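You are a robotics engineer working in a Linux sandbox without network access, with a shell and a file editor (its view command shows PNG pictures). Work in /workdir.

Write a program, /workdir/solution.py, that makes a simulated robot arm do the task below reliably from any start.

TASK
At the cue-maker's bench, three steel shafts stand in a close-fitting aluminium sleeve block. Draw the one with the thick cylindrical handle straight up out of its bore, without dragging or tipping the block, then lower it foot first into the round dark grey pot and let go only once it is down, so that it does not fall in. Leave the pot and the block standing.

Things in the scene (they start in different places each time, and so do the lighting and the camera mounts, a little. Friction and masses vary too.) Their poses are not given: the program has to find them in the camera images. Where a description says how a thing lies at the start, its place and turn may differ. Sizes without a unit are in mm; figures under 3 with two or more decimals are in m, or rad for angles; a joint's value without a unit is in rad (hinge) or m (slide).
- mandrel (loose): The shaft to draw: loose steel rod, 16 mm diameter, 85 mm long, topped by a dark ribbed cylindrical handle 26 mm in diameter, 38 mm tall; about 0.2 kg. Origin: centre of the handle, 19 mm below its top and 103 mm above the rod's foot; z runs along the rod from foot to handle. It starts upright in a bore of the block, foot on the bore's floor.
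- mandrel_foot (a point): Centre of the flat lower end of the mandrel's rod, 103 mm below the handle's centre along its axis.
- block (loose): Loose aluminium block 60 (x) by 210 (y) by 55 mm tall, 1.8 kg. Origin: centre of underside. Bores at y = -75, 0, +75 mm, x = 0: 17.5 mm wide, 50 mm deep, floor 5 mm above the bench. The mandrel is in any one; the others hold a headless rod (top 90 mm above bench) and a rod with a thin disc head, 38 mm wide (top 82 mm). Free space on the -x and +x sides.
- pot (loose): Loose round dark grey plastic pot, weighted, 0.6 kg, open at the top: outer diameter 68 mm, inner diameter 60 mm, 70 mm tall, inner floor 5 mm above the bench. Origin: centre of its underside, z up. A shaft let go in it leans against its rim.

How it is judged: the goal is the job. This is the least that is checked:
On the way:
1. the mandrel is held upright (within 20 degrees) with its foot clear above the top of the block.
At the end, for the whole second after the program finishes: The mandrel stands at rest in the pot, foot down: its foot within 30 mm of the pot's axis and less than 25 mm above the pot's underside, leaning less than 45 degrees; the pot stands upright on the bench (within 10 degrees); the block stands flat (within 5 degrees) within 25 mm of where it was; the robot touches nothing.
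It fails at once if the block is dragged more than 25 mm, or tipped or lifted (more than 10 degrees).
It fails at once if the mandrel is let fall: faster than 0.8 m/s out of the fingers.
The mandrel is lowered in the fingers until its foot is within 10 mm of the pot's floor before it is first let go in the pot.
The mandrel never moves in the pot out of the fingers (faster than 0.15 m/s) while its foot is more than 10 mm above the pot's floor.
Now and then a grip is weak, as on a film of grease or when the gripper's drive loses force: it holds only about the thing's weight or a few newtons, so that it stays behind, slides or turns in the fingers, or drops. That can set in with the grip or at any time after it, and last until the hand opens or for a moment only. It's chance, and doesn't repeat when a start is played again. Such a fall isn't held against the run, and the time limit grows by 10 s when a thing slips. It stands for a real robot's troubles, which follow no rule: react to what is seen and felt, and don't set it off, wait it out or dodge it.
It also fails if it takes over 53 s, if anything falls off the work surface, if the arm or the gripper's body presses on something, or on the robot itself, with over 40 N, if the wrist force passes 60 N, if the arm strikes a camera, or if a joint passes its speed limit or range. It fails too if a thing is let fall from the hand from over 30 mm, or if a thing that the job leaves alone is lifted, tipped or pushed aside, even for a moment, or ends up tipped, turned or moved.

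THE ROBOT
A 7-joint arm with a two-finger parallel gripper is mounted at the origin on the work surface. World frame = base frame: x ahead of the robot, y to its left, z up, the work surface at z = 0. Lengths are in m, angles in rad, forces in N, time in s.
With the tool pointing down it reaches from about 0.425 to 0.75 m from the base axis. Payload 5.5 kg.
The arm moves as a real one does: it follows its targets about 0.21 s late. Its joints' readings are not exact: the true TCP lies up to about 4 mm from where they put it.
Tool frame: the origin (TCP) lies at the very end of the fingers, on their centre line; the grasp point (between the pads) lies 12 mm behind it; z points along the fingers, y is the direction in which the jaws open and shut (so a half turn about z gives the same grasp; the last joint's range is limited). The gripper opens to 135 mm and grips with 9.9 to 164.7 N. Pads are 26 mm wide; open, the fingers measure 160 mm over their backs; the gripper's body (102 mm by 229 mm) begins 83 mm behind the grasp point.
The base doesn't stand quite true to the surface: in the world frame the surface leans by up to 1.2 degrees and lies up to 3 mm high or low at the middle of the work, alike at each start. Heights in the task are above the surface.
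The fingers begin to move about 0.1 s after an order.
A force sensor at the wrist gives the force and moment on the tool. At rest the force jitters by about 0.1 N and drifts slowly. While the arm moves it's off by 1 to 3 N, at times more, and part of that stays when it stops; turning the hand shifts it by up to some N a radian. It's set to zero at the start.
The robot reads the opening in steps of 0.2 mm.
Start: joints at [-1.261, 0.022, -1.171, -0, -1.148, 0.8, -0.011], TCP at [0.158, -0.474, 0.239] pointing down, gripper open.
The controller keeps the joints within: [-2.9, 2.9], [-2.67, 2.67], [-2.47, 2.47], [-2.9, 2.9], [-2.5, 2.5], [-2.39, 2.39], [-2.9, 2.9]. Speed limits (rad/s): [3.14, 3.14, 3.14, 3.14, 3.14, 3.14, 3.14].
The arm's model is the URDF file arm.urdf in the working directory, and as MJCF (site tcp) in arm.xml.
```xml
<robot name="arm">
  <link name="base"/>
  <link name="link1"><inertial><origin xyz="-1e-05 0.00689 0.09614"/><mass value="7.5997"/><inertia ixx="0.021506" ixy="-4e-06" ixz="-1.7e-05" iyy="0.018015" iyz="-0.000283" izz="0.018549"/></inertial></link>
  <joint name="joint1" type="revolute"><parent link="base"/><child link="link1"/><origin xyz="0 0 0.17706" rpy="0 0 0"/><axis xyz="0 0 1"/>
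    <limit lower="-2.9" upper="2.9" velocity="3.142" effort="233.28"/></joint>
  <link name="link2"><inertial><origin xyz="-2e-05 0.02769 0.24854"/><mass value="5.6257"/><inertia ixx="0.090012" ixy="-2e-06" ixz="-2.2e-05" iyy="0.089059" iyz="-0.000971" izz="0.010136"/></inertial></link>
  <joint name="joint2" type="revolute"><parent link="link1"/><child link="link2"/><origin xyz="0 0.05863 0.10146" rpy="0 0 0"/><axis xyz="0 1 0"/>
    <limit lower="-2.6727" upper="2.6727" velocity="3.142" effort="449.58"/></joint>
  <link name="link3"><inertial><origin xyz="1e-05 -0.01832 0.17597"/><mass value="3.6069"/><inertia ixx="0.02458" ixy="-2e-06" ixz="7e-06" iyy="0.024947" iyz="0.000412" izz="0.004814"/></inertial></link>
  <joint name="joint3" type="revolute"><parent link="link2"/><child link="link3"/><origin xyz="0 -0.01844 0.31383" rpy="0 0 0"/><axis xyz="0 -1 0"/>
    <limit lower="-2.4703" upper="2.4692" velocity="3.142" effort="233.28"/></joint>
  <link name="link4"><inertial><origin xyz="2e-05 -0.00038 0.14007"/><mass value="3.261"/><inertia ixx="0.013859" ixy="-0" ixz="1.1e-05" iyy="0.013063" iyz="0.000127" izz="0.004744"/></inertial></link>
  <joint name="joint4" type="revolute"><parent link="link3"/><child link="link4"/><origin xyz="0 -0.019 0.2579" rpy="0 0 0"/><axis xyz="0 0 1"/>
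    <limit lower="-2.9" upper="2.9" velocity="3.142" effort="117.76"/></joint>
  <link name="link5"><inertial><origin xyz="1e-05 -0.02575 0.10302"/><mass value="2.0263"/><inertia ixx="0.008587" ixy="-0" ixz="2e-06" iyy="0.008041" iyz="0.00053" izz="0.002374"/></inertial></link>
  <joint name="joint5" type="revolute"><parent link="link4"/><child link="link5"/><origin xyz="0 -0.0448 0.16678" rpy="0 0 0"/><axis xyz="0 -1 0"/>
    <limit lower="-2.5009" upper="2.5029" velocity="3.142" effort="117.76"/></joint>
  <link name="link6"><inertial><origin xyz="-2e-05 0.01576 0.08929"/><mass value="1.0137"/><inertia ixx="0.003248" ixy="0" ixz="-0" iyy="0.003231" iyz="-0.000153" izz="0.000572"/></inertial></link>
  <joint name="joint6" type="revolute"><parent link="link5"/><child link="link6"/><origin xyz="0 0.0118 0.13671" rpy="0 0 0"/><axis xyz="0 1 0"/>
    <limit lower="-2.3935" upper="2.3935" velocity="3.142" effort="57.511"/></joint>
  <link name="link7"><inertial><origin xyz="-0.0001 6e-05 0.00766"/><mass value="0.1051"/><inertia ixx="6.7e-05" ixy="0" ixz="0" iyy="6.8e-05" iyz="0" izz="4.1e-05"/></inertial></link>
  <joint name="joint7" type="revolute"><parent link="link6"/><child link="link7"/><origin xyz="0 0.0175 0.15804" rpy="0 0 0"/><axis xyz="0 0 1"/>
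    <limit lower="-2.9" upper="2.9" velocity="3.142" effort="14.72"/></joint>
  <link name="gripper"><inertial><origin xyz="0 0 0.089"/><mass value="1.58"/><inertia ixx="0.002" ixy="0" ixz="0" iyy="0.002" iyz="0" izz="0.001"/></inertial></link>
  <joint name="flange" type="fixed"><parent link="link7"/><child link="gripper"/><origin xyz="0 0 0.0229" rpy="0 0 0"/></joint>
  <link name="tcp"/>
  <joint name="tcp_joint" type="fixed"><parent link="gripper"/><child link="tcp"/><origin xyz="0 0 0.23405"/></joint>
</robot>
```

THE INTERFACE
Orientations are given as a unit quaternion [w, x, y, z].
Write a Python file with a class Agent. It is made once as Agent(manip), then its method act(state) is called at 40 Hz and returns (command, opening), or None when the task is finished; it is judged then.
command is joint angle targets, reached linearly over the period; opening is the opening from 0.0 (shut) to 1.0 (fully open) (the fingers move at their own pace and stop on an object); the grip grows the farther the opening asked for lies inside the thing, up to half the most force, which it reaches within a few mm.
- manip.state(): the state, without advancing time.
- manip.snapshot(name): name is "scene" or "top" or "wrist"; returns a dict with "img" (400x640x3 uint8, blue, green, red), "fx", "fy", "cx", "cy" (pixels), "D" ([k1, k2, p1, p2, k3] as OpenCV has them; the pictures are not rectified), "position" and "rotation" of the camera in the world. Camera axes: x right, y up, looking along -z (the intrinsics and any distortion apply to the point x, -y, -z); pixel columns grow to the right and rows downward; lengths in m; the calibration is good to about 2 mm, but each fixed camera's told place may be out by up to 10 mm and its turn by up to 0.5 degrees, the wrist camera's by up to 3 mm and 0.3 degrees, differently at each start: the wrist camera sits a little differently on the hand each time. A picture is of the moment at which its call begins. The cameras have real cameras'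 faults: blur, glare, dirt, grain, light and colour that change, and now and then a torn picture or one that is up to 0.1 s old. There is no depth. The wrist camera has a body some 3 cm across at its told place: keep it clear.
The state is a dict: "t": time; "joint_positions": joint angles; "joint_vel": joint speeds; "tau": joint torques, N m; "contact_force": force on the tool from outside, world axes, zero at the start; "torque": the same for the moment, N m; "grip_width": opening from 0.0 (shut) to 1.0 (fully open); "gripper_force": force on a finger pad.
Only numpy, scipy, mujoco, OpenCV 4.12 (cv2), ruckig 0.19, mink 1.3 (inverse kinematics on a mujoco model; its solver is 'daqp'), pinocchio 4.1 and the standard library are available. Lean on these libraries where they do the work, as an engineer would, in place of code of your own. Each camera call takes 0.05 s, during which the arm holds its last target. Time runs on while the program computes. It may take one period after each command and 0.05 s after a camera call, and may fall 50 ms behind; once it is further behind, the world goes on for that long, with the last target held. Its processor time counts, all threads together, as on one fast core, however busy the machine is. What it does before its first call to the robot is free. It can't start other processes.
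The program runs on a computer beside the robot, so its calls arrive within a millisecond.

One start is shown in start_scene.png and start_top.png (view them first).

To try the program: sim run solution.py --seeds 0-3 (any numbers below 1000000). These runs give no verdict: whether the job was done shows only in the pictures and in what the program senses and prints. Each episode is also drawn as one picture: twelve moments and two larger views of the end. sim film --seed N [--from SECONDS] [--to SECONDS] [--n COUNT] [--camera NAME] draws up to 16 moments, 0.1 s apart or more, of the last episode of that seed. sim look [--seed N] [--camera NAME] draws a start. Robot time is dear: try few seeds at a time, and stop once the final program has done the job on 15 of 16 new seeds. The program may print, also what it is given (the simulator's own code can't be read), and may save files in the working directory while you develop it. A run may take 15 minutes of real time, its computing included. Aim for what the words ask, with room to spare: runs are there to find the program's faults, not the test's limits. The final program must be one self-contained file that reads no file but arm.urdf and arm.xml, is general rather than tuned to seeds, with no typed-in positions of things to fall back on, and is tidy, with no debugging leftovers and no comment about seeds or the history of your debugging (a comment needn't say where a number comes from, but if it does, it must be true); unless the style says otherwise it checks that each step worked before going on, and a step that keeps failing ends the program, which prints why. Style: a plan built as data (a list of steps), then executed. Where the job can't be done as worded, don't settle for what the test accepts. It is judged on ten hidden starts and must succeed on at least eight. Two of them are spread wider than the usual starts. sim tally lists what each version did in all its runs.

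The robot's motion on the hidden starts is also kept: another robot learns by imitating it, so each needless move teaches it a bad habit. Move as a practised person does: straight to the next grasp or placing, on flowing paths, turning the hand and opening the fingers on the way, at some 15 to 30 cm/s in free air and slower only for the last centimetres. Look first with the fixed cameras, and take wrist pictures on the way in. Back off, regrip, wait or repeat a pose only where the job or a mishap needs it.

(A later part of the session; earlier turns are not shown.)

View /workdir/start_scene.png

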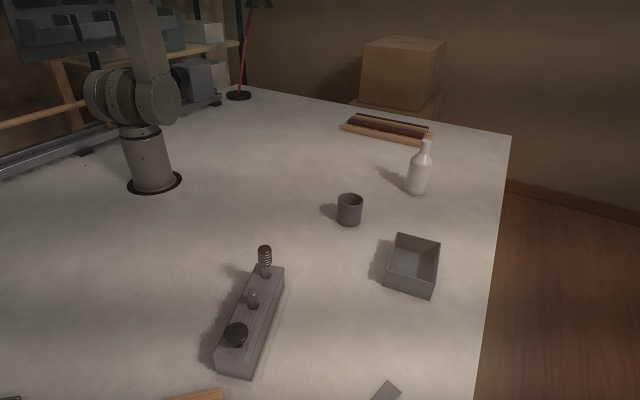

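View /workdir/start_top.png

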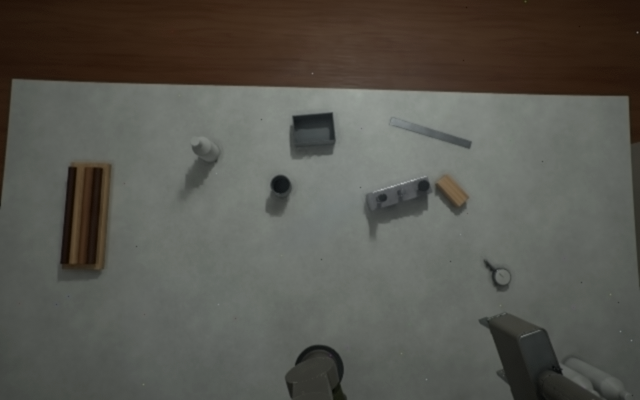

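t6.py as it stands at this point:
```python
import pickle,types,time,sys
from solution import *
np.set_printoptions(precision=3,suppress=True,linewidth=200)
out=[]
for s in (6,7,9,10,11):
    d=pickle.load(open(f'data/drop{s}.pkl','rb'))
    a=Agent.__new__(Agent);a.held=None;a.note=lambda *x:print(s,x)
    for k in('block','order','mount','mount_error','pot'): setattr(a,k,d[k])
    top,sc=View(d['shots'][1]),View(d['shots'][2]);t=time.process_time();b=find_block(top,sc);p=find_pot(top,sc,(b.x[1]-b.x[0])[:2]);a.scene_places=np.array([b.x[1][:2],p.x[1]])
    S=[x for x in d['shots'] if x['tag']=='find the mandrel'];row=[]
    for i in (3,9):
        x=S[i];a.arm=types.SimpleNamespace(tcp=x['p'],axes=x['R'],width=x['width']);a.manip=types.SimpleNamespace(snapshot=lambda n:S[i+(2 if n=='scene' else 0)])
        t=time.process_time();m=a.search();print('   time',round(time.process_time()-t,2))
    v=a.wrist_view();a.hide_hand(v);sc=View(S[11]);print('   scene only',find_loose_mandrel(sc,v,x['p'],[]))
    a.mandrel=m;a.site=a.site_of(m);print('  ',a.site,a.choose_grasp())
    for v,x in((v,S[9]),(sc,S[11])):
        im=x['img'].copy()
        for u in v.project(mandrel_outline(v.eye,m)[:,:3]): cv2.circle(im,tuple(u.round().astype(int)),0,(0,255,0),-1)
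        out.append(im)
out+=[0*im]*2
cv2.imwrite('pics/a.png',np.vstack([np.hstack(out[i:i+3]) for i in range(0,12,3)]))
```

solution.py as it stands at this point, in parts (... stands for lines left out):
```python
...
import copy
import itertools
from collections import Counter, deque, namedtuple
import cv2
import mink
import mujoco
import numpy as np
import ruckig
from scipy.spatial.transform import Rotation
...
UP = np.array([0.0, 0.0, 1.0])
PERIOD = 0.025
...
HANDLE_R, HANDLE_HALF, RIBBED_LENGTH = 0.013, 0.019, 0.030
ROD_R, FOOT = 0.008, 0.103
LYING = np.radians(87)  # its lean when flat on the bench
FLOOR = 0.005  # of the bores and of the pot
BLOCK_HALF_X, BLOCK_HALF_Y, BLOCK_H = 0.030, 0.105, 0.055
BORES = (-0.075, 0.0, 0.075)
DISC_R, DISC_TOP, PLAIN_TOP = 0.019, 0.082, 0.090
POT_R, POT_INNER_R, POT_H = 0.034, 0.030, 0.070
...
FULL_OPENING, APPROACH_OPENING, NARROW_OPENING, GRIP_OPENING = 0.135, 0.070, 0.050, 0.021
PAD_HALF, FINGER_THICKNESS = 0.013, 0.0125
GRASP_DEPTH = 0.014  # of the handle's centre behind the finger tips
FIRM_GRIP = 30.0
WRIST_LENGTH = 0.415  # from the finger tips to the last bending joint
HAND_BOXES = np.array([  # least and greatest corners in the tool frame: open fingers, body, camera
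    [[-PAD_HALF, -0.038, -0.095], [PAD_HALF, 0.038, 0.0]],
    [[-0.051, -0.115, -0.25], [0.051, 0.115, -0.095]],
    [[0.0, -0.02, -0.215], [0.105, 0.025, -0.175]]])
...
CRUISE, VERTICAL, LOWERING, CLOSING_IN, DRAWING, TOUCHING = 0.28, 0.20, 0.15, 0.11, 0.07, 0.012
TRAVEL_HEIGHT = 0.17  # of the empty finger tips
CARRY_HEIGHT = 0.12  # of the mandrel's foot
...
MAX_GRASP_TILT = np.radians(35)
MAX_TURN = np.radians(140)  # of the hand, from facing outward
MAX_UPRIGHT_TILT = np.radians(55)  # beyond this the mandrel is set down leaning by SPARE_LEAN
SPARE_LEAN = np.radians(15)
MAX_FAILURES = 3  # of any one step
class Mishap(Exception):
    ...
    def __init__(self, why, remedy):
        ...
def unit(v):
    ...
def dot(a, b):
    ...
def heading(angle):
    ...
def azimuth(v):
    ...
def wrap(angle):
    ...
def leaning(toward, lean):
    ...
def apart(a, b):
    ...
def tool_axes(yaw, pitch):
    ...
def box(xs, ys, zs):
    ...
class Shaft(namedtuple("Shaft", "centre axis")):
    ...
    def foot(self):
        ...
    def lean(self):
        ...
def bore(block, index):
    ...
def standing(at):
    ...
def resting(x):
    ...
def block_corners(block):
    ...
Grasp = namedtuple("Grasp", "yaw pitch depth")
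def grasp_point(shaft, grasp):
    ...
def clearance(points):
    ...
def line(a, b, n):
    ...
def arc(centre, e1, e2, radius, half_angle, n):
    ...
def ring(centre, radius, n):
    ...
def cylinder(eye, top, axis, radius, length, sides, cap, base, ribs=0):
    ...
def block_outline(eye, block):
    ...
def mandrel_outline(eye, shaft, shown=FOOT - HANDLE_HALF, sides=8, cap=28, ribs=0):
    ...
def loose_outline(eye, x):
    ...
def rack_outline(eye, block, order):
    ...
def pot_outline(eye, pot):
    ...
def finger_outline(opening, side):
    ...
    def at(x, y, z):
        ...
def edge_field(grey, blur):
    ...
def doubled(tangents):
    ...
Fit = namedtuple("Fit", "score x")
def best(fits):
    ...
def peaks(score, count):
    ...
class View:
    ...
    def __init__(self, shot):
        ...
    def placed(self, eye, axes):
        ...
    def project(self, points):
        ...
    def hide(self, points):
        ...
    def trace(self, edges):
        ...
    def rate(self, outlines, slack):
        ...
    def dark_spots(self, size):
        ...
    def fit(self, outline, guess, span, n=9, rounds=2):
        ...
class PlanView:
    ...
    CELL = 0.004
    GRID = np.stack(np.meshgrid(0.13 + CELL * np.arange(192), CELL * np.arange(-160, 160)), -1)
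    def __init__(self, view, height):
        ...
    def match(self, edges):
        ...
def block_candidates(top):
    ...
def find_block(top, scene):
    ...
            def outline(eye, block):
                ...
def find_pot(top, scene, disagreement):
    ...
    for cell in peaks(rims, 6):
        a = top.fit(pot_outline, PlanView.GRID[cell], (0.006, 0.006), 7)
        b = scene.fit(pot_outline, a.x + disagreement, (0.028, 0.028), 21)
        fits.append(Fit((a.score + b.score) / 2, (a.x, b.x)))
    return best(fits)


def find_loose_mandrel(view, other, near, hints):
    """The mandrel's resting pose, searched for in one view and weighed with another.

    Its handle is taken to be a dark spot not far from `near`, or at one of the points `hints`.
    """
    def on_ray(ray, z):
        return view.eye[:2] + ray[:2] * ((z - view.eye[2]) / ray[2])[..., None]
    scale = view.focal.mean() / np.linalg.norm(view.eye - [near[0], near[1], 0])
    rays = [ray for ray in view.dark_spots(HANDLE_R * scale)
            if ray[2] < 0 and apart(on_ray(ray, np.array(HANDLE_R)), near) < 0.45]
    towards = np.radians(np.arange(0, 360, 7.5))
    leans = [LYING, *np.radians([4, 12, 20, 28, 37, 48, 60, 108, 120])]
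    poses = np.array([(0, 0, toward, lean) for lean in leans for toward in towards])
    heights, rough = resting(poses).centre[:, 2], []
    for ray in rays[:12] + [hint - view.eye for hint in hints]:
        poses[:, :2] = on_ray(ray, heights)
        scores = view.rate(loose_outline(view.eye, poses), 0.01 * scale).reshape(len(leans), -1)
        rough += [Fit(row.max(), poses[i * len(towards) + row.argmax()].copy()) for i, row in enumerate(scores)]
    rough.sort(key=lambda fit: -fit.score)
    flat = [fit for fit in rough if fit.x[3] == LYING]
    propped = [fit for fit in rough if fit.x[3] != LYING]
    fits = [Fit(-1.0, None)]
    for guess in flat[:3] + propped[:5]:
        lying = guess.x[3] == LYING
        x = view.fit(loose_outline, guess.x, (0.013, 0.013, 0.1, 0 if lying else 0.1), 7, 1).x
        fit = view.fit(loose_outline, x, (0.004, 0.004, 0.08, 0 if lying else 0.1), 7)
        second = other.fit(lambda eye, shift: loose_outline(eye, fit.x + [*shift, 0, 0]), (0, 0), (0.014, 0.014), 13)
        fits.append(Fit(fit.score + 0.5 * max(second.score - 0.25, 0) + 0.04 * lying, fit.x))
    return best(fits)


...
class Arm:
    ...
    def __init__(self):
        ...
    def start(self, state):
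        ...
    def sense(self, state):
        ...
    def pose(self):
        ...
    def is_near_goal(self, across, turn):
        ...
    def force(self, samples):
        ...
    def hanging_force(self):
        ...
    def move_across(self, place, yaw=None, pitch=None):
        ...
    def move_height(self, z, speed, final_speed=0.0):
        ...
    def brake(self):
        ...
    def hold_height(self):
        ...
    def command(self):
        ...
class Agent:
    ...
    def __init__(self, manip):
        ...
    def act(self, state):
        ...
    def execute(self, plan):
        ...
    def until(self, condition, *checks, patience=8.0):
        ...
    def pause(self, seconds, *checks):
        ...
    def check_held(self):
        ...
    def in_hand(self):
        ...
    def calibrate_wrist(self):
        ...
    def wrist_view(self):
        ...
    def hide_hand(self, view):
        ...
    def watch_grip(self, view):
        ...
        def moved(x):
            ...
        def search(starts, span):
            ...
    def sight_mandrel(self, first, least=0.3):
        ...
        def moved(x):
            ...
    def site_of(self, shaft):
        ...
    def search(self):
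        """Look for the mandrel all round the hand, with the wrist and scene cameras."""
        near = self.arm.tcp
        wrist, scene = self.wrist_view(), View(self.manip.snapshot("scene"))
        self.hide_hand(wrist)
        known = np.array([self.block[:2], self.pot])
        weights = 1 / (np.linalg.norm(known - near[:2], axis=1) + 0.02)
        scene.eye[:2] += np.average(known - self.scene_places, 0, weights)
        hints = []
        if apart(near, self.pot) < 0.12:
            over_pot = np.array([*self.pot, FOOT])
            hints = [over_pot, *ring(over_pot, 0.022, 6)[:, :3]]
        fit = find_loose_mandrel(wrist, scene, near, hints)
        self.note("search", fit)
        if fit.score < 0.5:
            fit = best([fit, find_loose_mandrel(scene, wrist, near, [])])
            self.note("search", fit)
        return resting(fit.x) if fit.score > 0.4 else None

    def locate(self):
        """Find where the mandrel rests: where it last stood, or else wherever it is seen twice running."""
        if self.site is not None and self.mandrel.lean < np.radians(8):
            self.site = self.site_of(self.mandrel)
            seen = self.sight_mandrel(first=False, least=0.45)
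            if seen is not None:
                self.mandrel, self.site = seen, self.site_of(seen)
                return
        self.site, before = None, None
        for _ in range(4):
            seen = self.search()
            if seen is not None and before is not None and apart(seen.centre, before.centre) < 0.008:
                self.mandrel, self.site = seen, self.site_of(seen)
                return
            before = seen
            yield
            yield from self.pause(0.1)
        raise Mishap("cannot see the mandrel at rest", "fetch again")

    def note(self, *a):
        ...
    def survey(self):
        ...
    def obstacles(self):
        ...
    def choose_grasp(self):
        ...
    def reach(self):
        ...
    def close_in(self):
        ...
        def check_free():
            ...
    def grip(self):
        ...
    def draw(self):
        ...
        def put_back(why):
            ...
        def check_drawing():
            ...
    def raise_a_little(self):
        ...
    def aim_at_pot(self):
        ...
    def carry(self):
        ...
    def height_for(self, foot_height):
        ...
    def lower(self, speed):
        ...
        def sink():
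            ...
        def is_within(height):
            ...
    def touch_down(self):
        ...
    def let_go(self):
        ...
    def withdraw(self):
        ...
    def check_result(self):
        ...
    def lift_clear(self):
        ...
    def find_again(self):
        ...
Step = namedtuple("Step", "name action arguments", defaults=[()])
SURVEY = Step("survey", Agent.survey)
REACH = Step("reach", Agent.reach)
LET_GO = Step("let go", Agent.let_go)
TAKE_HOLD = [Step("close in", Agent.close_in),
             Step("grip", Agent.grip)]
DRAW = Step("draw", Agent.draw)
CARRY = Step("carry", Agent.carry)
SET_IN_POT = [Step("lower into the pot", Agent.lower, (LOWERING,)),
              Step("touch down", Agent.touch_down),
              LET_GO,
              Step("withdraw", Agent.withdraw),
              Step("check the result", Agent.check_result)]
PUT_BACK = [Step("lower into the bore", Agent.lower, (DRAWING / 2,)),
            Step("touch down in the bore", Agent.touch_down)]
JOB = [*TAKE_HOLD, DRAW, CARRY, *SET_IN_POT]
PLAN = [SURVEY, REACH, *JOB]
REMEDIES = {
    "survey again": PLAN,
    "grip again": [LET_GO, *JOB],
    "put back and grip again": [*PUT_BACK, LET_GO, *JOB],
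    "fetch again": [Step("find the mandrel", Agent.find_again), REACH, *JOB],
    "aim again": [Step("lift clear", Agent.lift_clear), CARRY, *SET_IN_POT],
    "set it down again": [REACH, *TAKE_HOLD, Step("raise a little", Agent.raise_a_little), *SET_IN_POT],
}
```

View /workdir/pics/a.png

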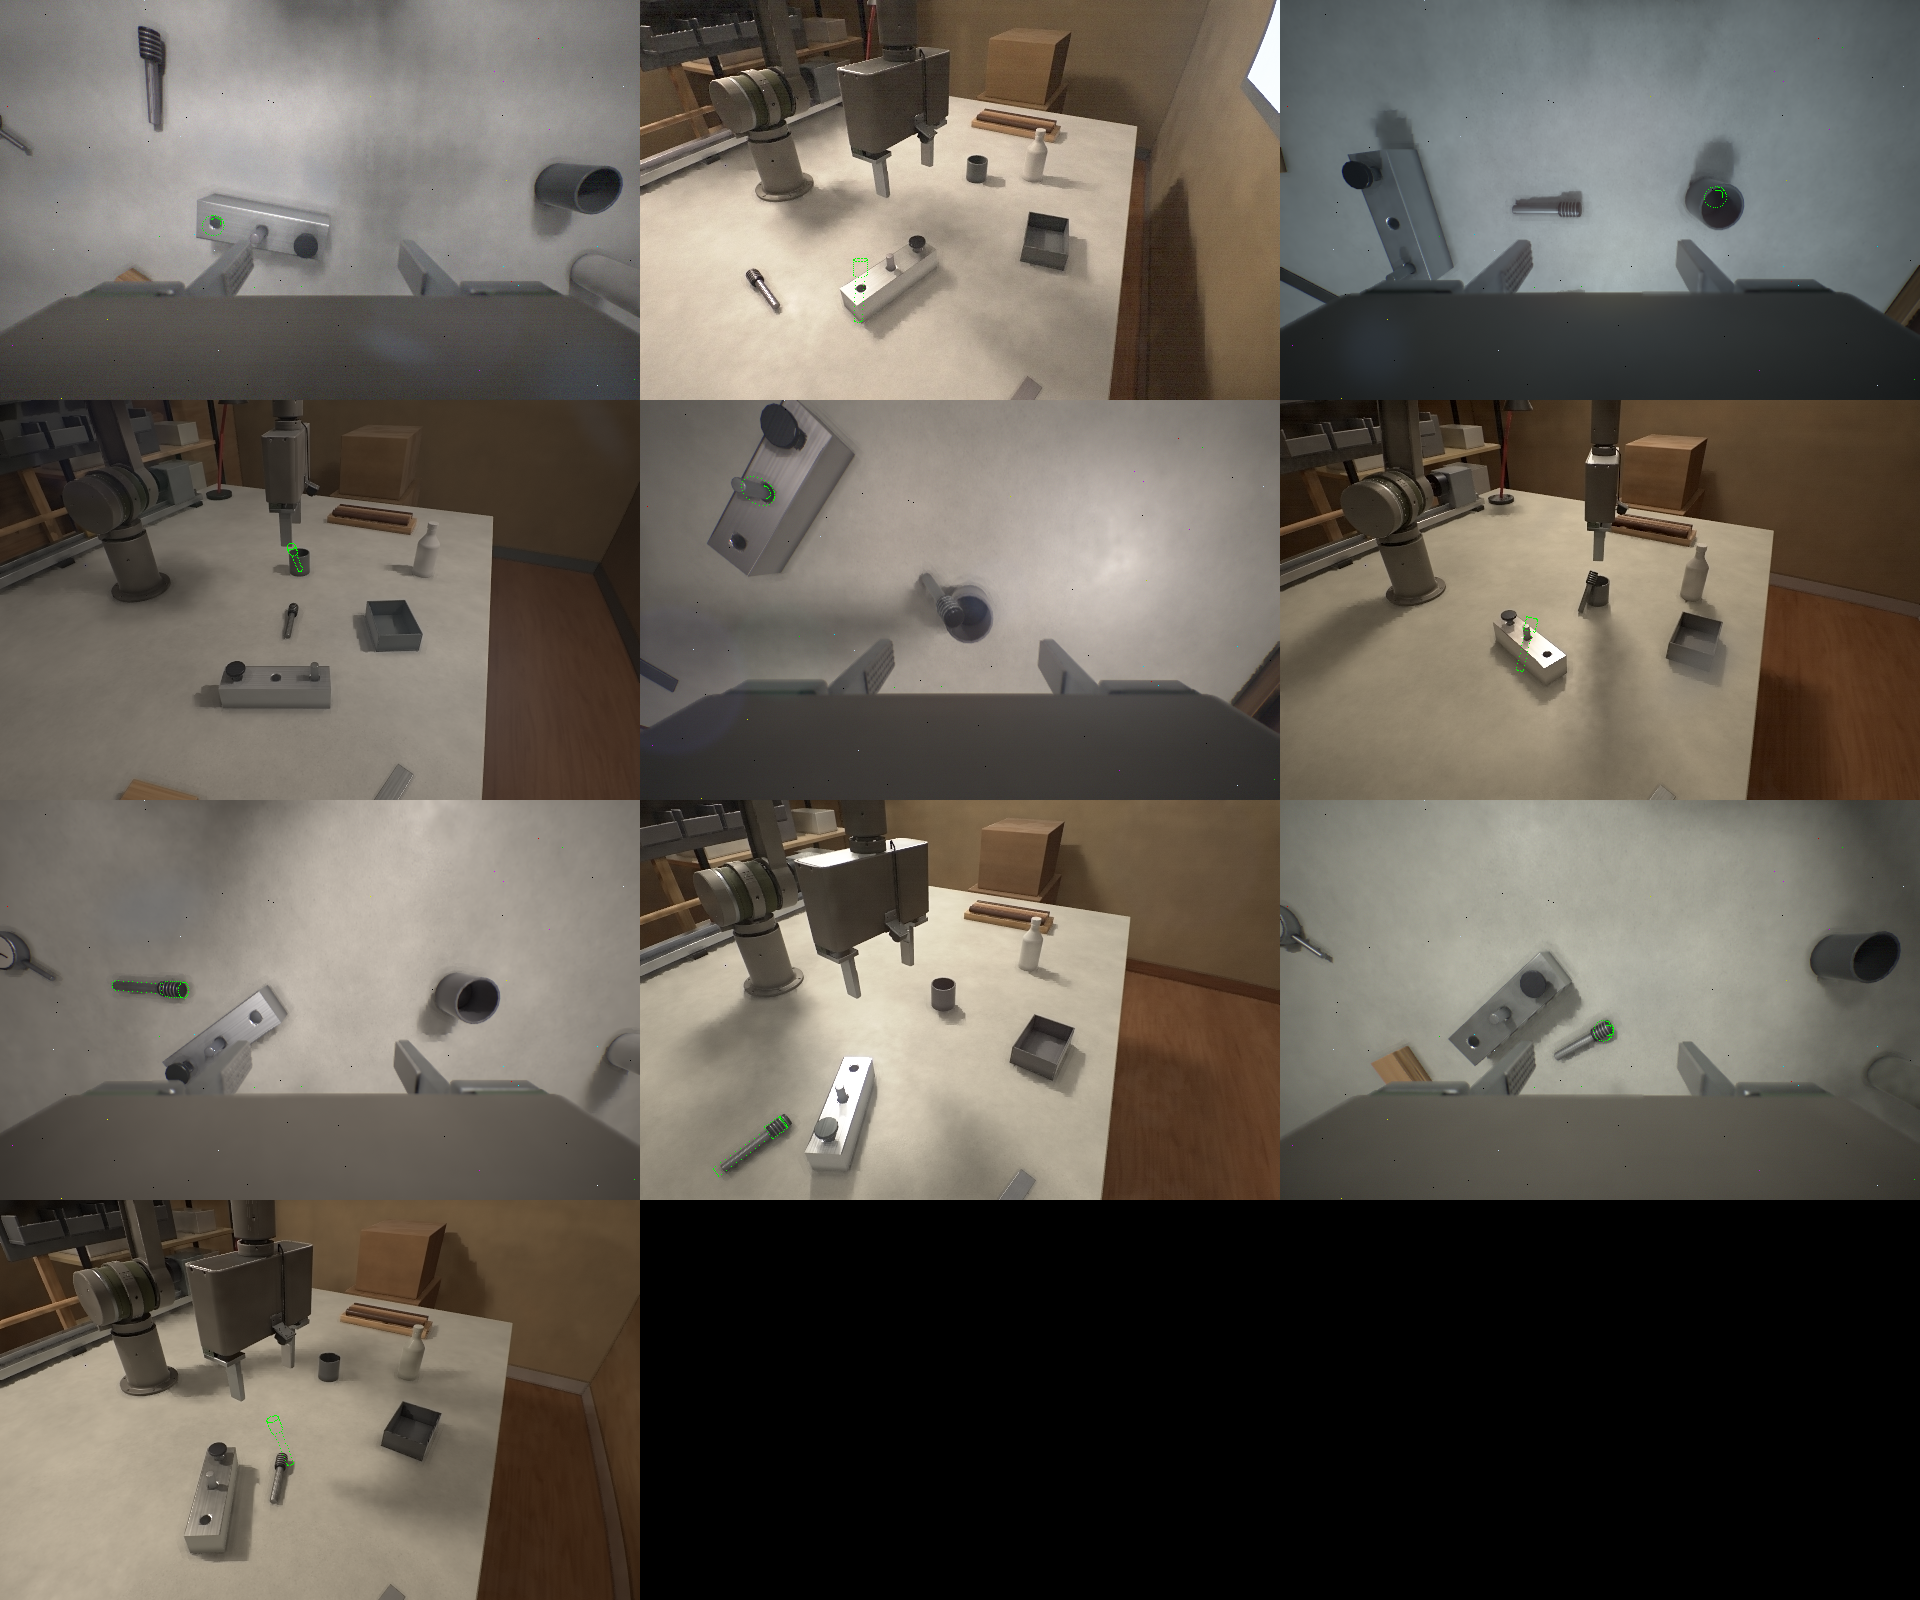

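```bash
cd /workdir; cat > ed.py <<'E'
t=open('solution.py').read()
def rep(a,b):
    global t
    assert t.count(a)==1,(t.count(a),a)
    t=t.replace(a,b)
def sec(a,b,new):
    global t
    i=t.index(a);j=t.index(b,i);t=t[:i]+new+t[j:]
def save(): open('solution.py','w').write(t)
E
python3 - <<'E'
from ed import *
sec('def find_loose_mandrel','\n\n# -------','''def find_loose_mandrel(views, near, hints):
    """The mandrel's resting pose (see `resting`) in two views, the sharper first.

    Its handle is taken to be a dark spot not far from `near`, or in line with one of the `hints`.
    """
    def worth(view, x):
        """Seen end on, the outline shrinks to a circle and proves little."""
        shaft = resting(x)
        return np.linalg.norm(np.cross(shaft.axis, unit(view.eye - shaft.centre)), axis=-1) ** 0.5

    def scale(view):
        return view.focal.mean() / np.linalg.norm(view.eye - near * [1, 1, 0])

    def on_ray(view, ray, heights):
        return view.eye[:2] + np.multiply.outer((heights - view.eye[2]) / ray[2], ray[:2])

    def refine(x, view, other):
        span = np.array([0.004, 0.004, 0.1, 0.0 if x[3] == LYING else 0.1])
        x = view.fit(loose_outline, x, span * [3, 3, 1, 1], 7, 1).x
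        score, x = view.fit(loose_outline, x, span, 7)
        second = other.fit(lambda eye, shift: loose_outline(eye, x + [*shift, 0, 0]), (0, 0), (0.01, 0.01), 11)
        return Fit((score * worth(view, x) + second.score * worth(other, x)) / 2 + 0.03 * (x[3] == LYING), x)

    towards = np.radians(np.arange(0, 360, 10))
    leans = [LYING, *np.radians([5, 15, 25, 36, 48, 60, 108, 120])]
    poses = np.array([(0, 0, toward, lean) for lean in leans for toward in towards])
    heights, fits = resting(poses).centre[:, 2], [Fit(-1.0, None)]
    for view, other in (views, views[::-1]):
        rays = [ray for ray in view.dark_spots(HANDLE_R * scale(view))
                if ray[2] < 0 and apart(on_ray(view, ray, HANDLE_R), near) < 0.45]
        rough = []
        for ray in rays[:10] + [hint - view.eye for hint in hints]:
            poses[:, :2] = on_ray(view, ray, heights)
            scores = sum(v.rate(loose_outline(v.eye, poses), 0.009 * scale(v)) * worth(v, poses) for v in views)
            for i, row in enumerate(scores.reshape(len(leans), -1)):
                rough.append(Fit(row.max(), poses[i * len(towards) + row.argmax()].copy()))
        rough.sort(key=lambda fit: -fit.score)
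        flat = [fit.x for fit in rough if fit.x[3] == LYING]
        propped = [fit.x for fit in rough if fit.x[3] != LYING]
        fits += [refine(x, view, other) for x in flat[:3] + propped[:5]]
        if best(fits).score > 0.5:
            break
    print(sorted([(round(float(f.score),2), f.x.round(2).tolist()) for f in fits[1:]])[::-1][:6])
    return best(fits)
''')
sec('        fit = find_loose_mandrel(wrist','    def locate','''        fit = find_loose_mandrel((wrist, scene), near, hints)
        self.note("search", fit)
        return resting(fit.x) if fit.score > 0.33 else None

''')
save()
E
sed -i "s/;print('   scene only'.*//" t6.py; OMP_NUM_THREADS=1 python3 t6.py
```

View /workdir/pics/a.png

```text
[(0.41, [0.27, -0.31, 2.84, 1.52]), (0.4, [0.26, -0.3, 2.81, 1.52]), (0.39, [0.27, -0.3, 2.81, 1.52]), (0.36, [0.26, -0.3, 2.91, 1.67]), (0.3, [0.29, -0.27, 2.51, 1.09]), (0.29, [0.27, -0.3, 3.15, 1.93])]
6 ('search', Fit(score=np.float64(0.4107277172276046), x=array([ 0.268, -0.312,  2.839,  1.518])))
   time 1.62
[(0.44, [0.26, -0.31, 2.85, 1.52]), (0.43, [0.27, -0.32, 2.87, 1.52]), (0.4, [0.27, -0.31, 2.81, 1.52]), (0.38, [0.26, -0.3, 2.99, 1.72]), (0.38, [0.26, -0.31, 2.95, 1.68]), (0.33, [0.29, -0.28, 2.59, 1.14])]
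6 ('search', Fit(score=np.float64(0.442827428252656), x=array([ 0.26 , -0.306,  2.848,  1.518])))
   time 1.28
   bench Grasp(yaw=np.float64(-0.2939773702233668), pitch=np.float64(-0.12217304763960306), depth=0.014)
[(0.37, [0.5, 0.07, 1.82, 1.52]), (0.37, [0.5, 0.06, 1.89, 1.52]), (0.32, [0.49, 0.07, 1.89, 1.18]), (0.29, [0.53, -0.02, 4.99, 1.52]), (0.29, [0.52, -0.02, 5.01, 1.52]), (0.28, [0.49, 0.08, 1.58, 2.14])]
7 ('search', Fit(score=np.float64(0.3711335477965291), x=array([0.5  , 0.059, 1.887, 1.518])))
   time 1.36
[(0.37, [0.5, 0.06, 1.89, 1.52]), (0.36, [0.5, 0.07, 1.82, 1.52]), (0.34, [0.49, 0.06, 1.89, 1.22]), (0.29, [0.53, -0.02, 4.99, 1.52]), (0.29, [0.52, -0.02, 5.01, 1.52]), (0.28, [0.49, 0.08, 1.58, 2.13])]
7 ('search', Fit(score=np.float64(0.36978839260355134), x=array([0.5  , 0.058, 1.887, 1.518])))
   time 1.7
   bench Grasp(yaw=np.float64(1.8865288428670188), pitch=np.float64(0.6108652381980153), depth=0.014)
[(0.33, [0.52, 0.18, 1.41, 0.54]), (0.33, [0.52, 0.18, 1.41, 0.53]), (0.33, [0.52, 0.18, 1.39, 0.53]), (0.25, [0.54, 0.19, 1.17, 0.8]), (0.24, [0.55, 0.18, 0.91, 0.65]), (0.23, [0.51, 0.21, 1.89, 0.36])]
9 ('search', Fit(score=np.float64(0.3260976345204133), x=array([0.517, 0.184, 1.408, 0.536])))
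   time 2.71
[(0.32, [0.52, 0.18, 1.43, 0.52]), (0.31, [0.52, 0.18, 1.42, 0.51]), (0.25, [0.52, 0.14, 5.06, 1.52]), (0.24, [0.53, 0.19, 1.26, 0.68]), (0.24, [0.51, 0.21, 1.6, 0.8]), (0.23, [0.55, 0.18, 0.86, 0.63])]
9 ('search', Fit(score=np.float64(0.3158919337784586), x=array([0.516, 0.184, 1.43 , 0.517])))
   time 2.04
Traceback (most recent call last):
  File "/workdir/t6.py", line 15, in <module>
    a.mandrel=m;a.site=a.site_of(m);print('  ',a.site,a.choose_grasp())
                       ~~~~~~~~~^^^
  File "/workdir/solution.py", line 691, in site_of
    if shaft.lean < np.radians(10) and apart(shaft.centre, bore(self.block, self.order[0])) < 0.012:
       ^^^^^^^^^^
AttributeError: 'NoneType' object has no attribute 'lean'
```

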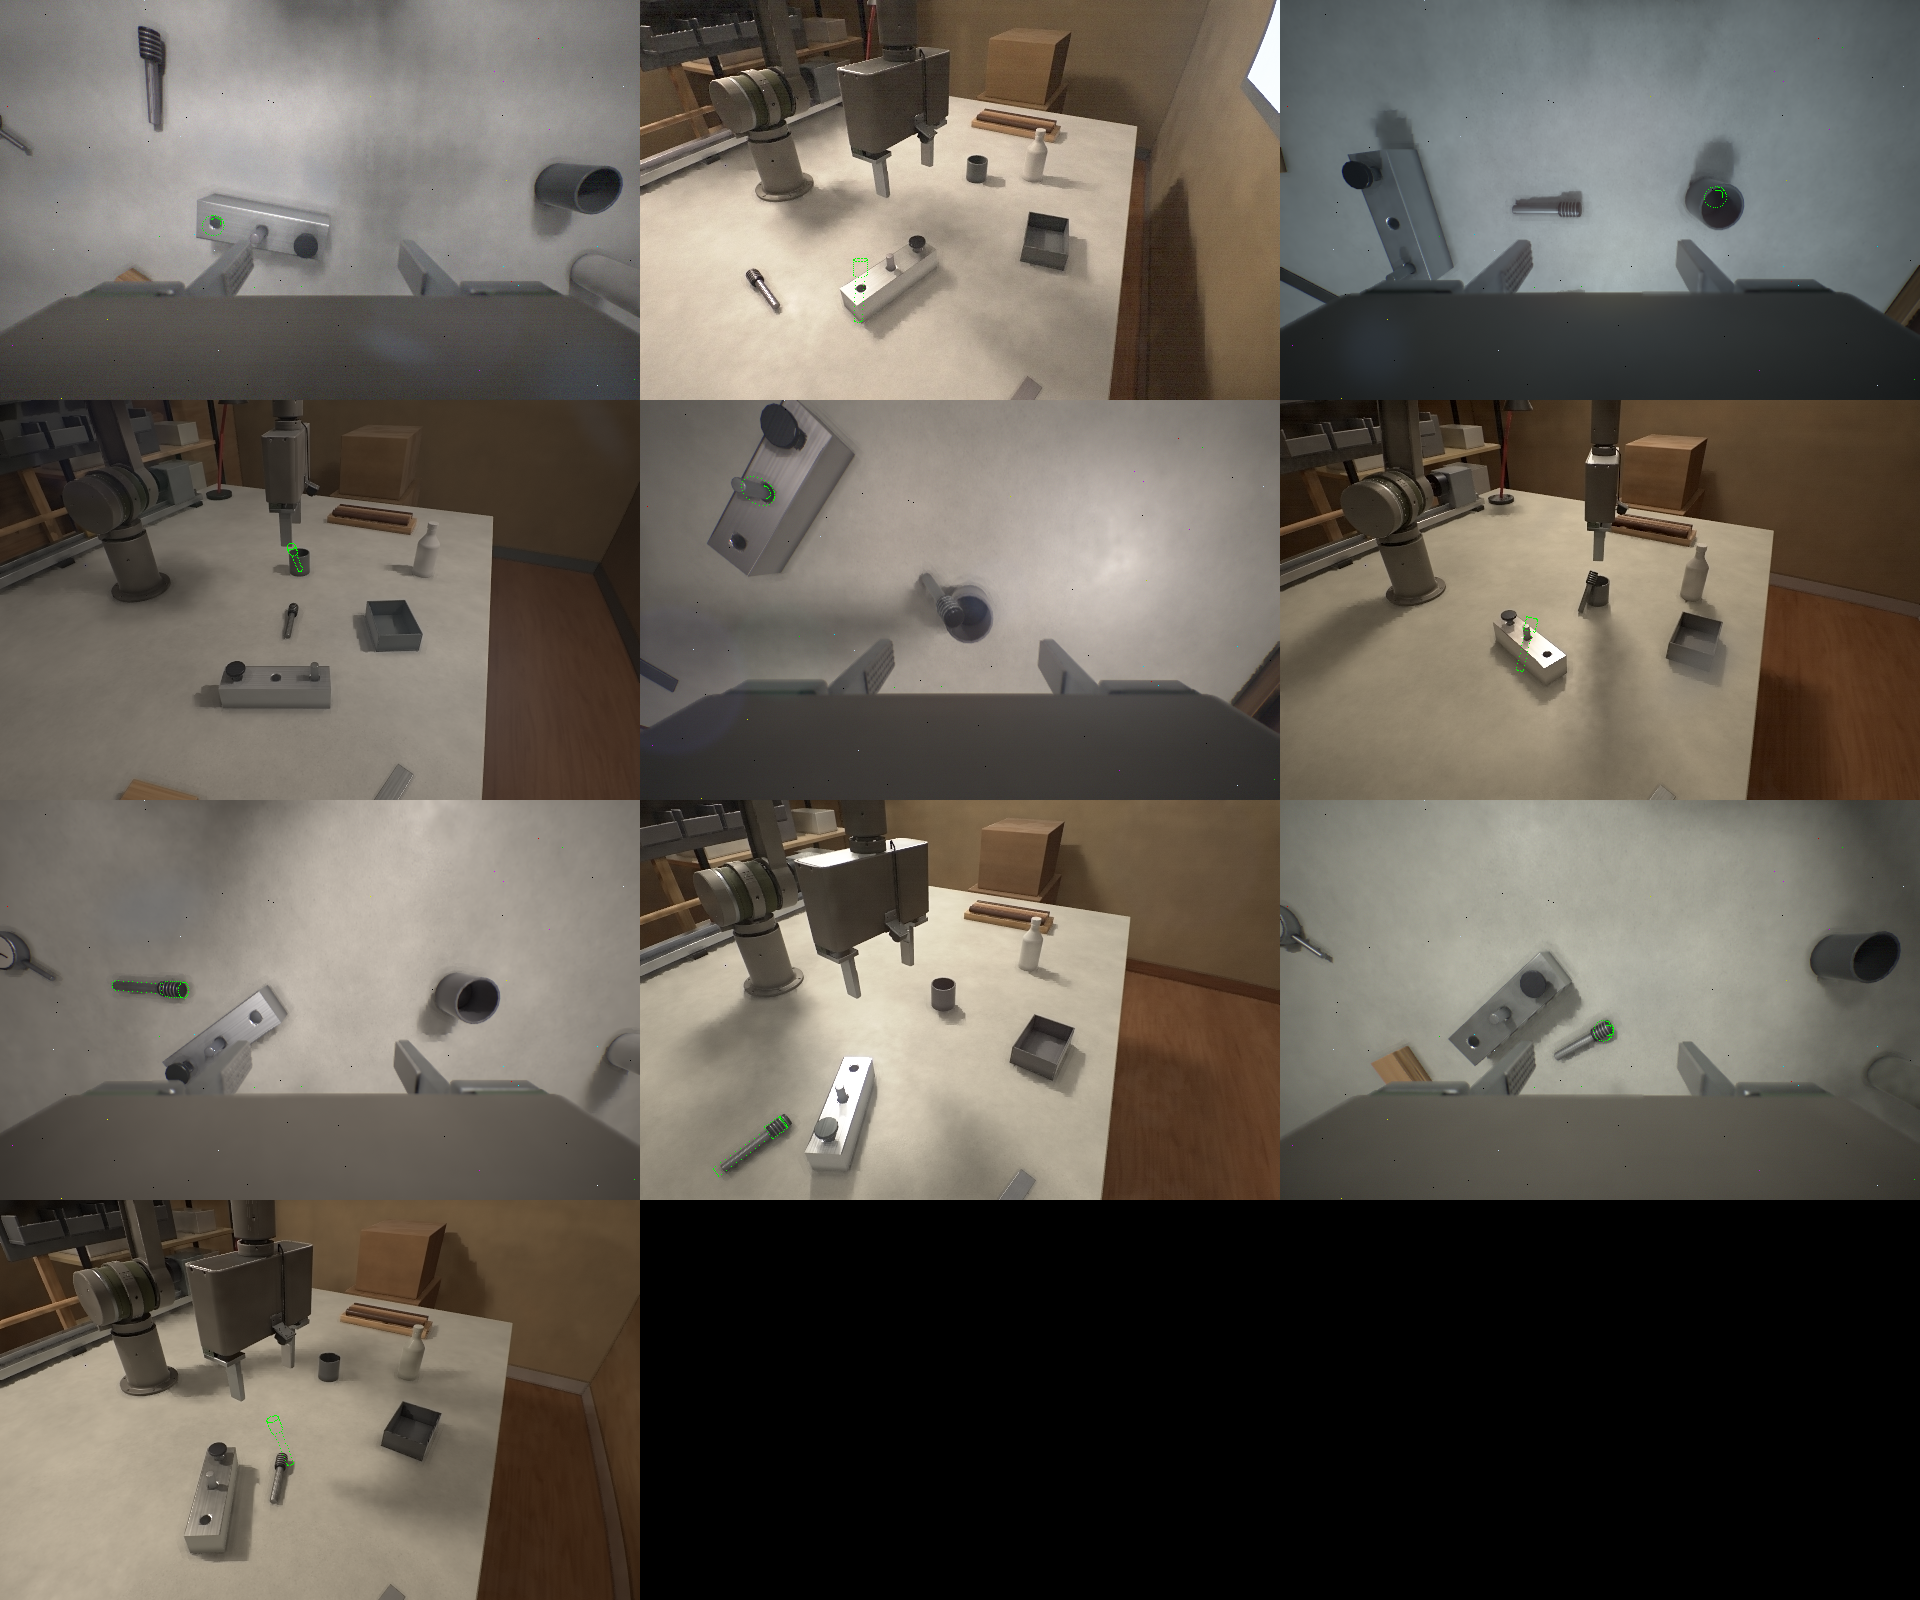

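```bash
cd /workdir; cat > t7.py <<'E'
import pickle,types,time,sys
from solution import *
out=[];o2=[];o3=[]
for s,x0 in ((6,[0.26,-0.306,2.848,LYING]),(7,[0.5,0.058,1.887,LYING]),(10,[0.426,-0.362,1.331,LYING]),(9,[0.516,0.184,1.43,0.517])):
    d=pickle.load(open(f'data/drop{s}.pkl','rb'));x=[x for x in d['shots'] if x['tag']=='find the mandrel'][9]
    v=View(x);v.eye+=x['R']@d['mount_error'];f=v.fit(loose_outline,x0,(.012,.012,.1,0),13,3);m=resting(f.x);print(f)
    u0=(v.project(m.centre-.04*m.axis)-[48,60]).astype(int).clip(0);sl=np.s_[u0[1]:u0[1]+120,u0[0]:u0[0]+96]
    im=cv2.resize(x['img'][sl],None,fx=5,fy=5,interpolation=cv2.INTER_CUBIC)
    px,w=v.trace(loose_outline(v.eye,f.x));val=(cv2.remap(v.field,px[None].astype(np.float32),None,1)[0]*w).sum(1)
    for u,q in zip(px,val): cv2.circle(im,tuple(((u-u0+.5)*5).astype(int)),2,(0,255,0) if q>.4 else (0,255,255) if q>0 else (0,0,255),-1)
    out.append(im);F=v.field[sl];h=np.dstack([(np.arctan2(F[...,1],F[...,0])%(2*np.pi))*90/np.pi,np.full(F.shape[:2],255),np.hypot(F[...,0],F[...,1])*255]).astype(np.uint8)
    o2.append(cv2.resize(cv2.cvtColor(h,cv2.COLOR_HSV2BGR),None,fx=5,fy=5,interpolation=0))
cv2.imwrite('pics/a.png',np.vstack([np.hstack(out),np.hstack(o2)]))
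E
python3 t7.py
```

View /workdir/pics/a.png

```text
Fit(score=0.5325491428375244, x=array([ 0.26      , -0.30567014,  2.84177893,  1.51843645]))
Fit(score=0.39362281560897827, x=array([0.49881944, 0.06808681, 1.81903125, 1.51843645]))
Fit(score=0.6397925019264221, x=array([ 0.42542708, -0.362     ,  1.33707639,  1.51843645]))
Fit(score=0.3585582375526428, x=array([0.51650347, 0.18391319, 1.4216088 , 0.517     ]))
```

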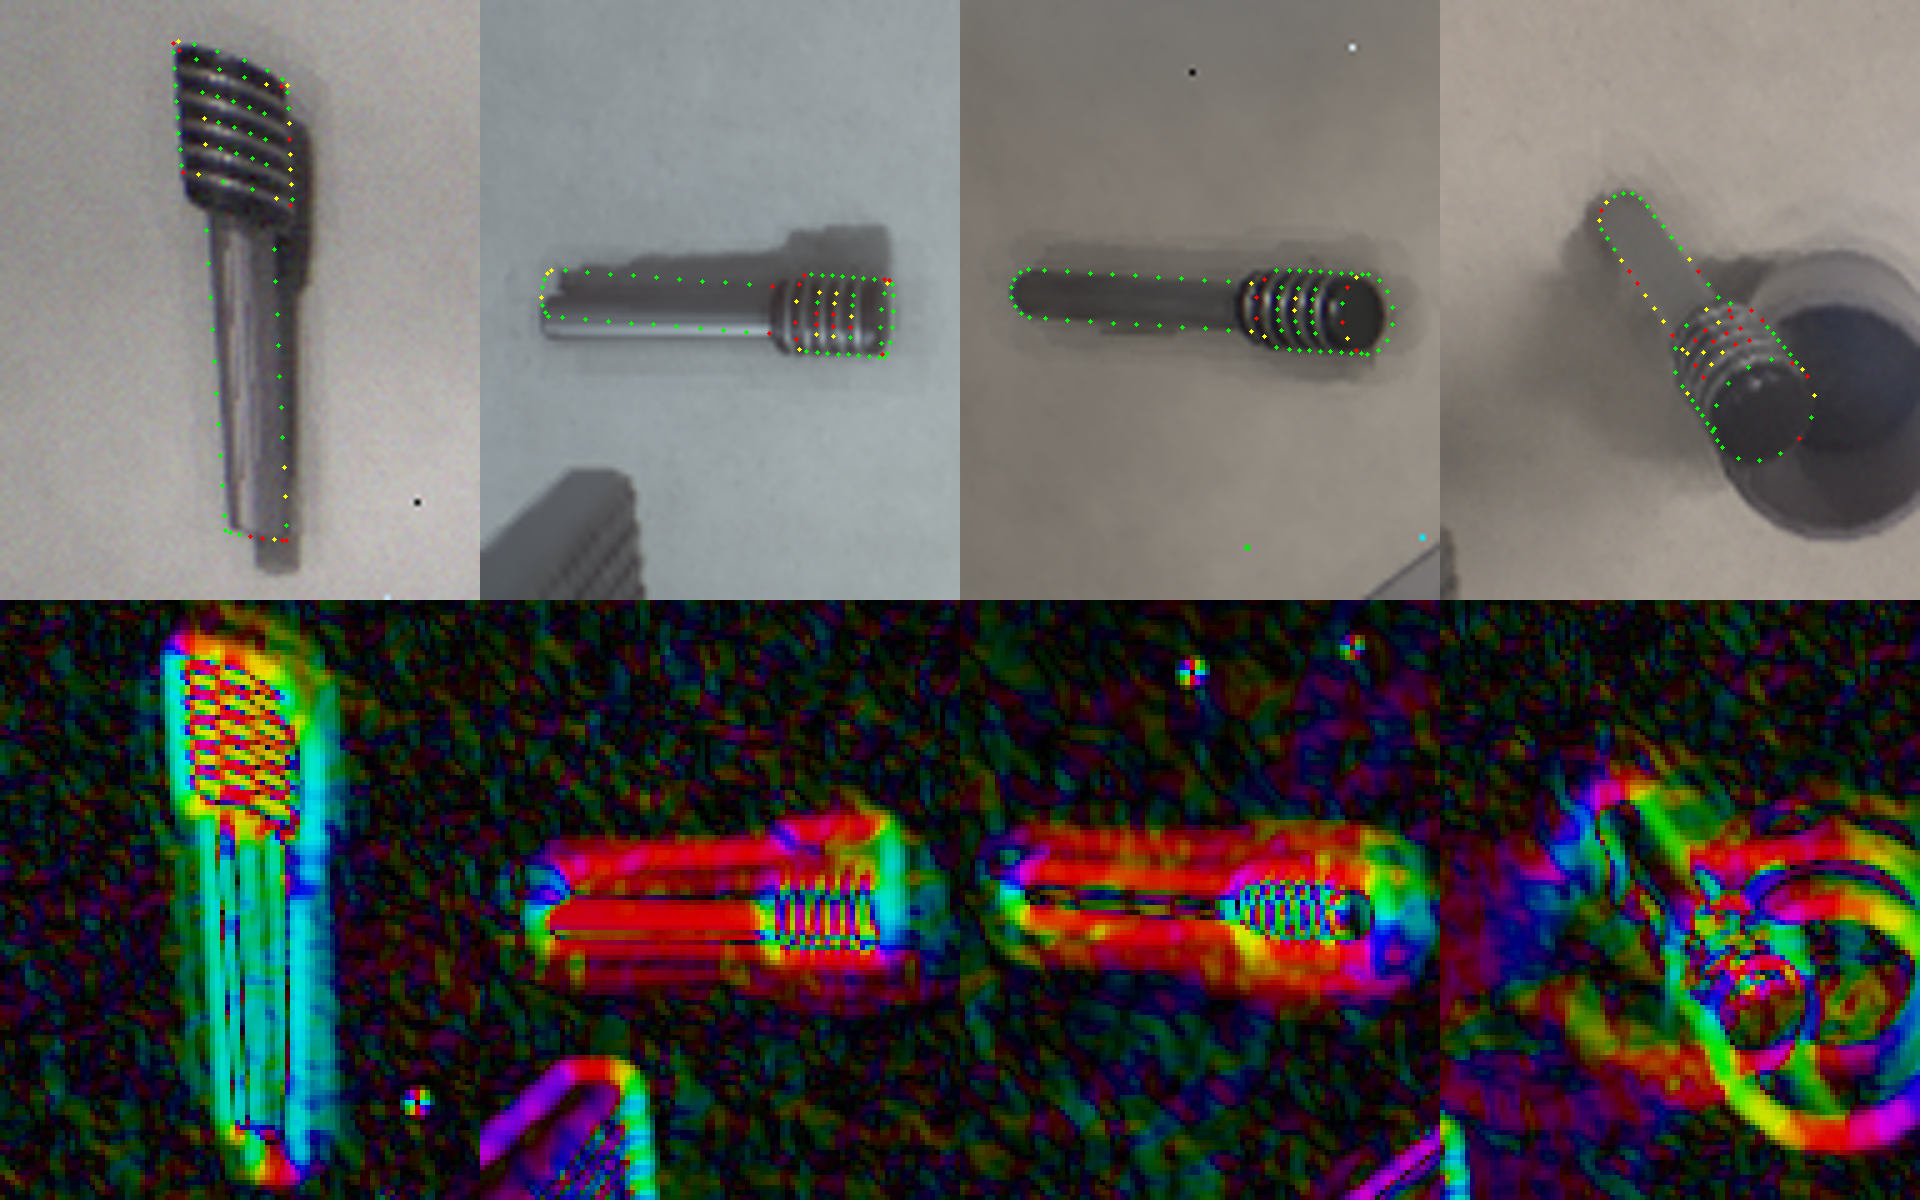

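```bash
cd /workdir; cat > t8.py <<'E'
import pickle,types,time,sys,io,contextlib
import solution as S_
from solution import *
np.set_printoptions(precision=3,suppress=True,linewidth=200)
def mk(blur0,c,fine):
    def edge_field(grey, blur):
        level = np.log(grey + 20)
        level = cv2.GaussianBlur(level, (0, 0), blur0)
        k,sc=(1,.5) if fine else (3,1/8)
        gx = cv2.Sobel(level, cv2.CV_32F, 1, 0, ksize=k,scale=sc);gy = cv2.Sobel(level, cv2.CV_32F, 0, 1, ksize=k,scale=sc)
        size = cv2.magnitude(gx, gy) + 1e-6
        gain = 1 / (size * (size + c + 2 * float(np.median(size[::4, ::4]))))
        return cv2.merge([(gy * gy - gx * gx) * gain, -2 * gx * gy * gain])
    return edge_field
for cfg in ((.9,.015,0),(.5,.03,0),(.5,.06,0),(.5,.04,1)):
  S_.edge_field=mk(*cfg);print(cfg)
  for s in (6,7,9,10,11):
    d=pickle.load(open(f'data/drop{s}.pkl','rb'))
    F=[x for x in d['shots'] if x['tag']=='find the mandrel'];x=F[9]
    a=Agent.__new__(Agent);a.held=None;a.note=lambda *x:0
    for k in('block','order','mount','mount_error','pot'): setattr(a,k,d[k])
    a.scene_places={6:[[.5303,-.1692],[.5058,.3507]],7:[[.592,-.1886],[.3997,.3075]],9:[[.4724,-.0718],[.5088,.2292]],10:[[.5205,-.2751],[.5191,.1475]],11:[[.4903,-.2581],[.4676,.2972]]}[s]
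    a.arm=types.SimpleNamespace(tcp=x['p'],axes=x['R'],width=x['width']);a.manip=types.SimpleNamespace(snapshot=lambda n:F[9+(2 if n=='scene' else 0)])
    a.search()
E
OMP_NUM_THREADS=1 python3 t8.py
```

```text
(0.9, 0.015, 0)
[(0.44, [0.26, -0.31, 2.85, 1.52]), (0.42, [0.27, -0.32, 2.87, 1.52]), (0.4, [0.27, -0.31, 2.81, 1.52]), (0.38, [0.26, -0.3, 2.99, 1.72]), (0.38, [0.26, -0.31, 2.95, 1.68]), (0.33, [0.29, -0.28, 2.59, 1.14])]
[(0.37, [0.5, 0.06, 1.89, 1.52]), (0.36, [0.5, 0.07, 1.82, 1.52]), (0.34, [0.49, 0.06, 1.89, 1.22]), (0.29, [0.53, -0.02, 4.99, 1.52]), (0.29, [0.52, -0.02, 5.01, 1.52]), (0.28, [0.49, 0.08, 1.58, 2.14])]
[(0.32, [0.52, 0.18, 1.43, 0.52]), (0.31, [0.52, 0.18, 1.42, 0.51]), (0.25, [0.52, 0.14, 5.06, 1.52]), (0.24, [0.53, 0.19, 1.26, 0.68]), (0.24, [0.51, 0.21, 1.6, 0.8]), (0.23, [0.55, 0.18, 0.86, 0.63])]
[(0.53, [0.42, -0.37, 1.34, 1.52]), (0.27, [0.43, -0.36, 1.22, 2.05]), (0.26, [0.43, -0.36, 1.2, 2.09]), (0.23, [0.46, -0.2, 1.97, 1.52]), (0.22, [0.5, -0.18, 2.07, 1.84]), (0.22, [0.46, -0.2, 1.95, 1.75])]
[(0.37, [0.56, -0.11, 1.93, 1.52]), (0.35, [0.55, -0.1, 1.89, 1.52]), (0.35, [0.55, -0.11, 1.98, 1.26]), (0.28, [0.55, -0.09, 1.87, 2.17]), (0.27, [0.55, -0.1, 2.03, 2.13]), (0.27, [0.55, -0.1, 1.77, 1.93])]
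(0.5, 0.03, 0)
[(0.45, [0.26, -0.31, 2.85, 1.52]), (0.44, [0.27, -0.31, 2.86, 1.52]), (0.43, [0.28, -0.32, 2.88, 1.52]), (0.37, [0.26, -0.3, 3.0, 1.7]), (0.36, [0.26, -0.3, 2.98, 1.71]), (0.32, [0.28, -0.28, 2.52, 1.16])]
[(0.42, [0.5, 0.06, 1.9, 1.52]), (0.38, [0.5, 0.07, 1.82, 1.52]), (0.31, [0.5, 0.07, 1.75, 1.8]), (0.31, [0.49, 0.07, 1.89, 1.21]), (0.28, [0.5, 0.07, 1.65, 2.12]), (0.26, [0.52, -0.02, 4.99, 1.52])]
[(0.35, [0.52, 0.18, 1.42, 0.5]), (0.35, [0.52, 0.18, 1.41, 0.5]), (0.34, [0.52, 0.18, 1.42, 0.5]), (0.32, [0.52, 0.18, 1.4, 0.54]), (0.26, [0.51, 0.21, 1.59, 0.83]), (0.24, [0.51, 0.2, 1.54, 0.77])]
[(0.46, [0.43, -0.37, 1.48, 1.52]), (0.35, [0.43, -0.36, 4.5, 1.52]), (0.35, [0.43, -0.36, 1.26, 1.87]), (0.35, [0.42, -0.36, 1.26, 1.87]), (0.31, [0.46, -0.38, 1.1, 1.13]), (0.3, [0.43, -0.37, 1.74, 1.84])]
[(0.4, [0.56, -0.1, 1.95, 1.52]), (0.36, [0.55, -0.1, 1.87, 1.52]), (0.35, [0.55, -0.11, 1.99, 1.24]), (0.29, [0.55, -0.11, 1.72, 2.26]), (0.27, [0.55, -0.1, 1.82, 1.82]), (0.27, [0.54, -0.1, 2.06, 1.07])]
(0.5, 0.06, 0)
[(0.4, [0.27, -0.31, 2.86, 1.52]), (0.4, [0.26, -0.31, 2.85, 1.52]), (0.39, [0.28, -0.32, 2.88, 1.52]), (0.33, [0.26, -0.3, 3.0, 1.7]), (0.32, [0.26, -0.3, 2.98, 1.71]), (0.28, [0.28, -0.28, 2.52, 1.16])]
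[(0.36, [0.5, 0.06, 1.9, 1.52]), (0.32, [0.5, 0.07, 1.82, 1.52]), (0.26, [0.5, 0.07, 1.75, 1.79]), (0.26, [0.49, 0.07, 1.89, 1.22]), (0.24, [0.5, 0.06, 1.73, 1.95]), (0.22, [0.52, -0.02, 4.99, 1.52])]
[(0.3, [0.52, 0.18, 1.42, 0.5]), (0.3, [0.52, 0.18, 1.41, 0.5]), (0.28, [0.52, 0.18, 1.4, 0.54]), (0.24, [0.52, 0.19, 1.32, 0.58]), (0.21, [0.51, 0.21, 1.6, 0.82]), (0.21, [0.51, 0.2, 1.56, 0.79])]
[(0.39, [0.43, -0.37, 1.48, 1.52]), (0.32, [0.42, -0.36, 1.28, 1.78]), (0.31, [0.43, -0.36, 4.5, 1.52]), (0.3, [0.43, -0.36, 1.26, 1.85]), (0.26, [0.46, -0.38, 1.1, 1.13]), (0.25, [0.43, -0.37, 1.74, 1.84])]
[(0.35, [0.56, -0.1, 1.95, 1.52]), (0.32, [0.55, -0.1, 1.89, 1.52]), (0.3, [0.55, -0.1, 1.96, 1.69]), (0.3, [0.55, -0.11, 1.99, 1.24]), (0.25, [0.55, -0.11, 1.72, 2.26]), (0.23, [0.54, -0.1, 2.05, 1.08])]
(0.5, 0.04, 1)
[(0.44, [0.27, -0.31, 2.86, 1.52]), (0.44, [0.26, -0.31, 2.85, 1.52]), (0.43, [0.28, -0.32, 2.87, 1.52]), (0.34, [0.26, -0.3, 3.0, 1.7]), (0.34, [0.26, -0.3, 2.99, 1.71]), (0.29, [0.28, -0.28, 2.52, 1.16])]
[(0.39, [0.5, 0.06, 1.9, 1.52]), (0.35, [0.5, 0.07, 1.81, 1.52]), (0.29, [0.5, 0.07, 1.76, 1.79]), (0.29, [0.49, 0.07, 1.89, 1.22]), (0.27, [0.5, 0.06, 1.73, 1.97]), (0.24, [0.52, -0.02, 4.99, 1.52])]
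[(0.31, [0.52, 0.18, 1.42, 0.51]), (0.31, [0.52, 0.18, 1.41, 0.52]), (0.31, [0.52, 0.18, 1.41, 0.51]), (0.24, [0.52, 0.19, 1.48, 0.62]), (0.23, [0.51, 0.21, 1.6, 0.95]), (0.22, [0.51, 0.21, 1.56, 0.8])]
[(0.44, [0.43, -0.37, 1.45, 1.52]), (0.33, [0.43, -0.36, 4.49, 1.52]), (0.3, [0.46, -0.38, 1.08, 1.15]), (0.3, [0.43, -0.37, 1.73, 1.84]), (0.29, [0.43, -0.35, 4.44, 1.87]), (0.24, [0.43, -0.37, 2.04, 2.09])]
[(0.39, [0.56, -0.1, 1.95, 1.52]), (0.36, [0.55, -0.1, 1.89, 1.52]), (0.35, [0.55, -0.1, 1.96, 1.69]), (0.28, [0.55, -0.11, 1.83, 2.17]), (0.27, [0.55, -0.1, 2.01, 2.07]), (0.27, [0.54, -0.1, 2.18, 1.09])]
```

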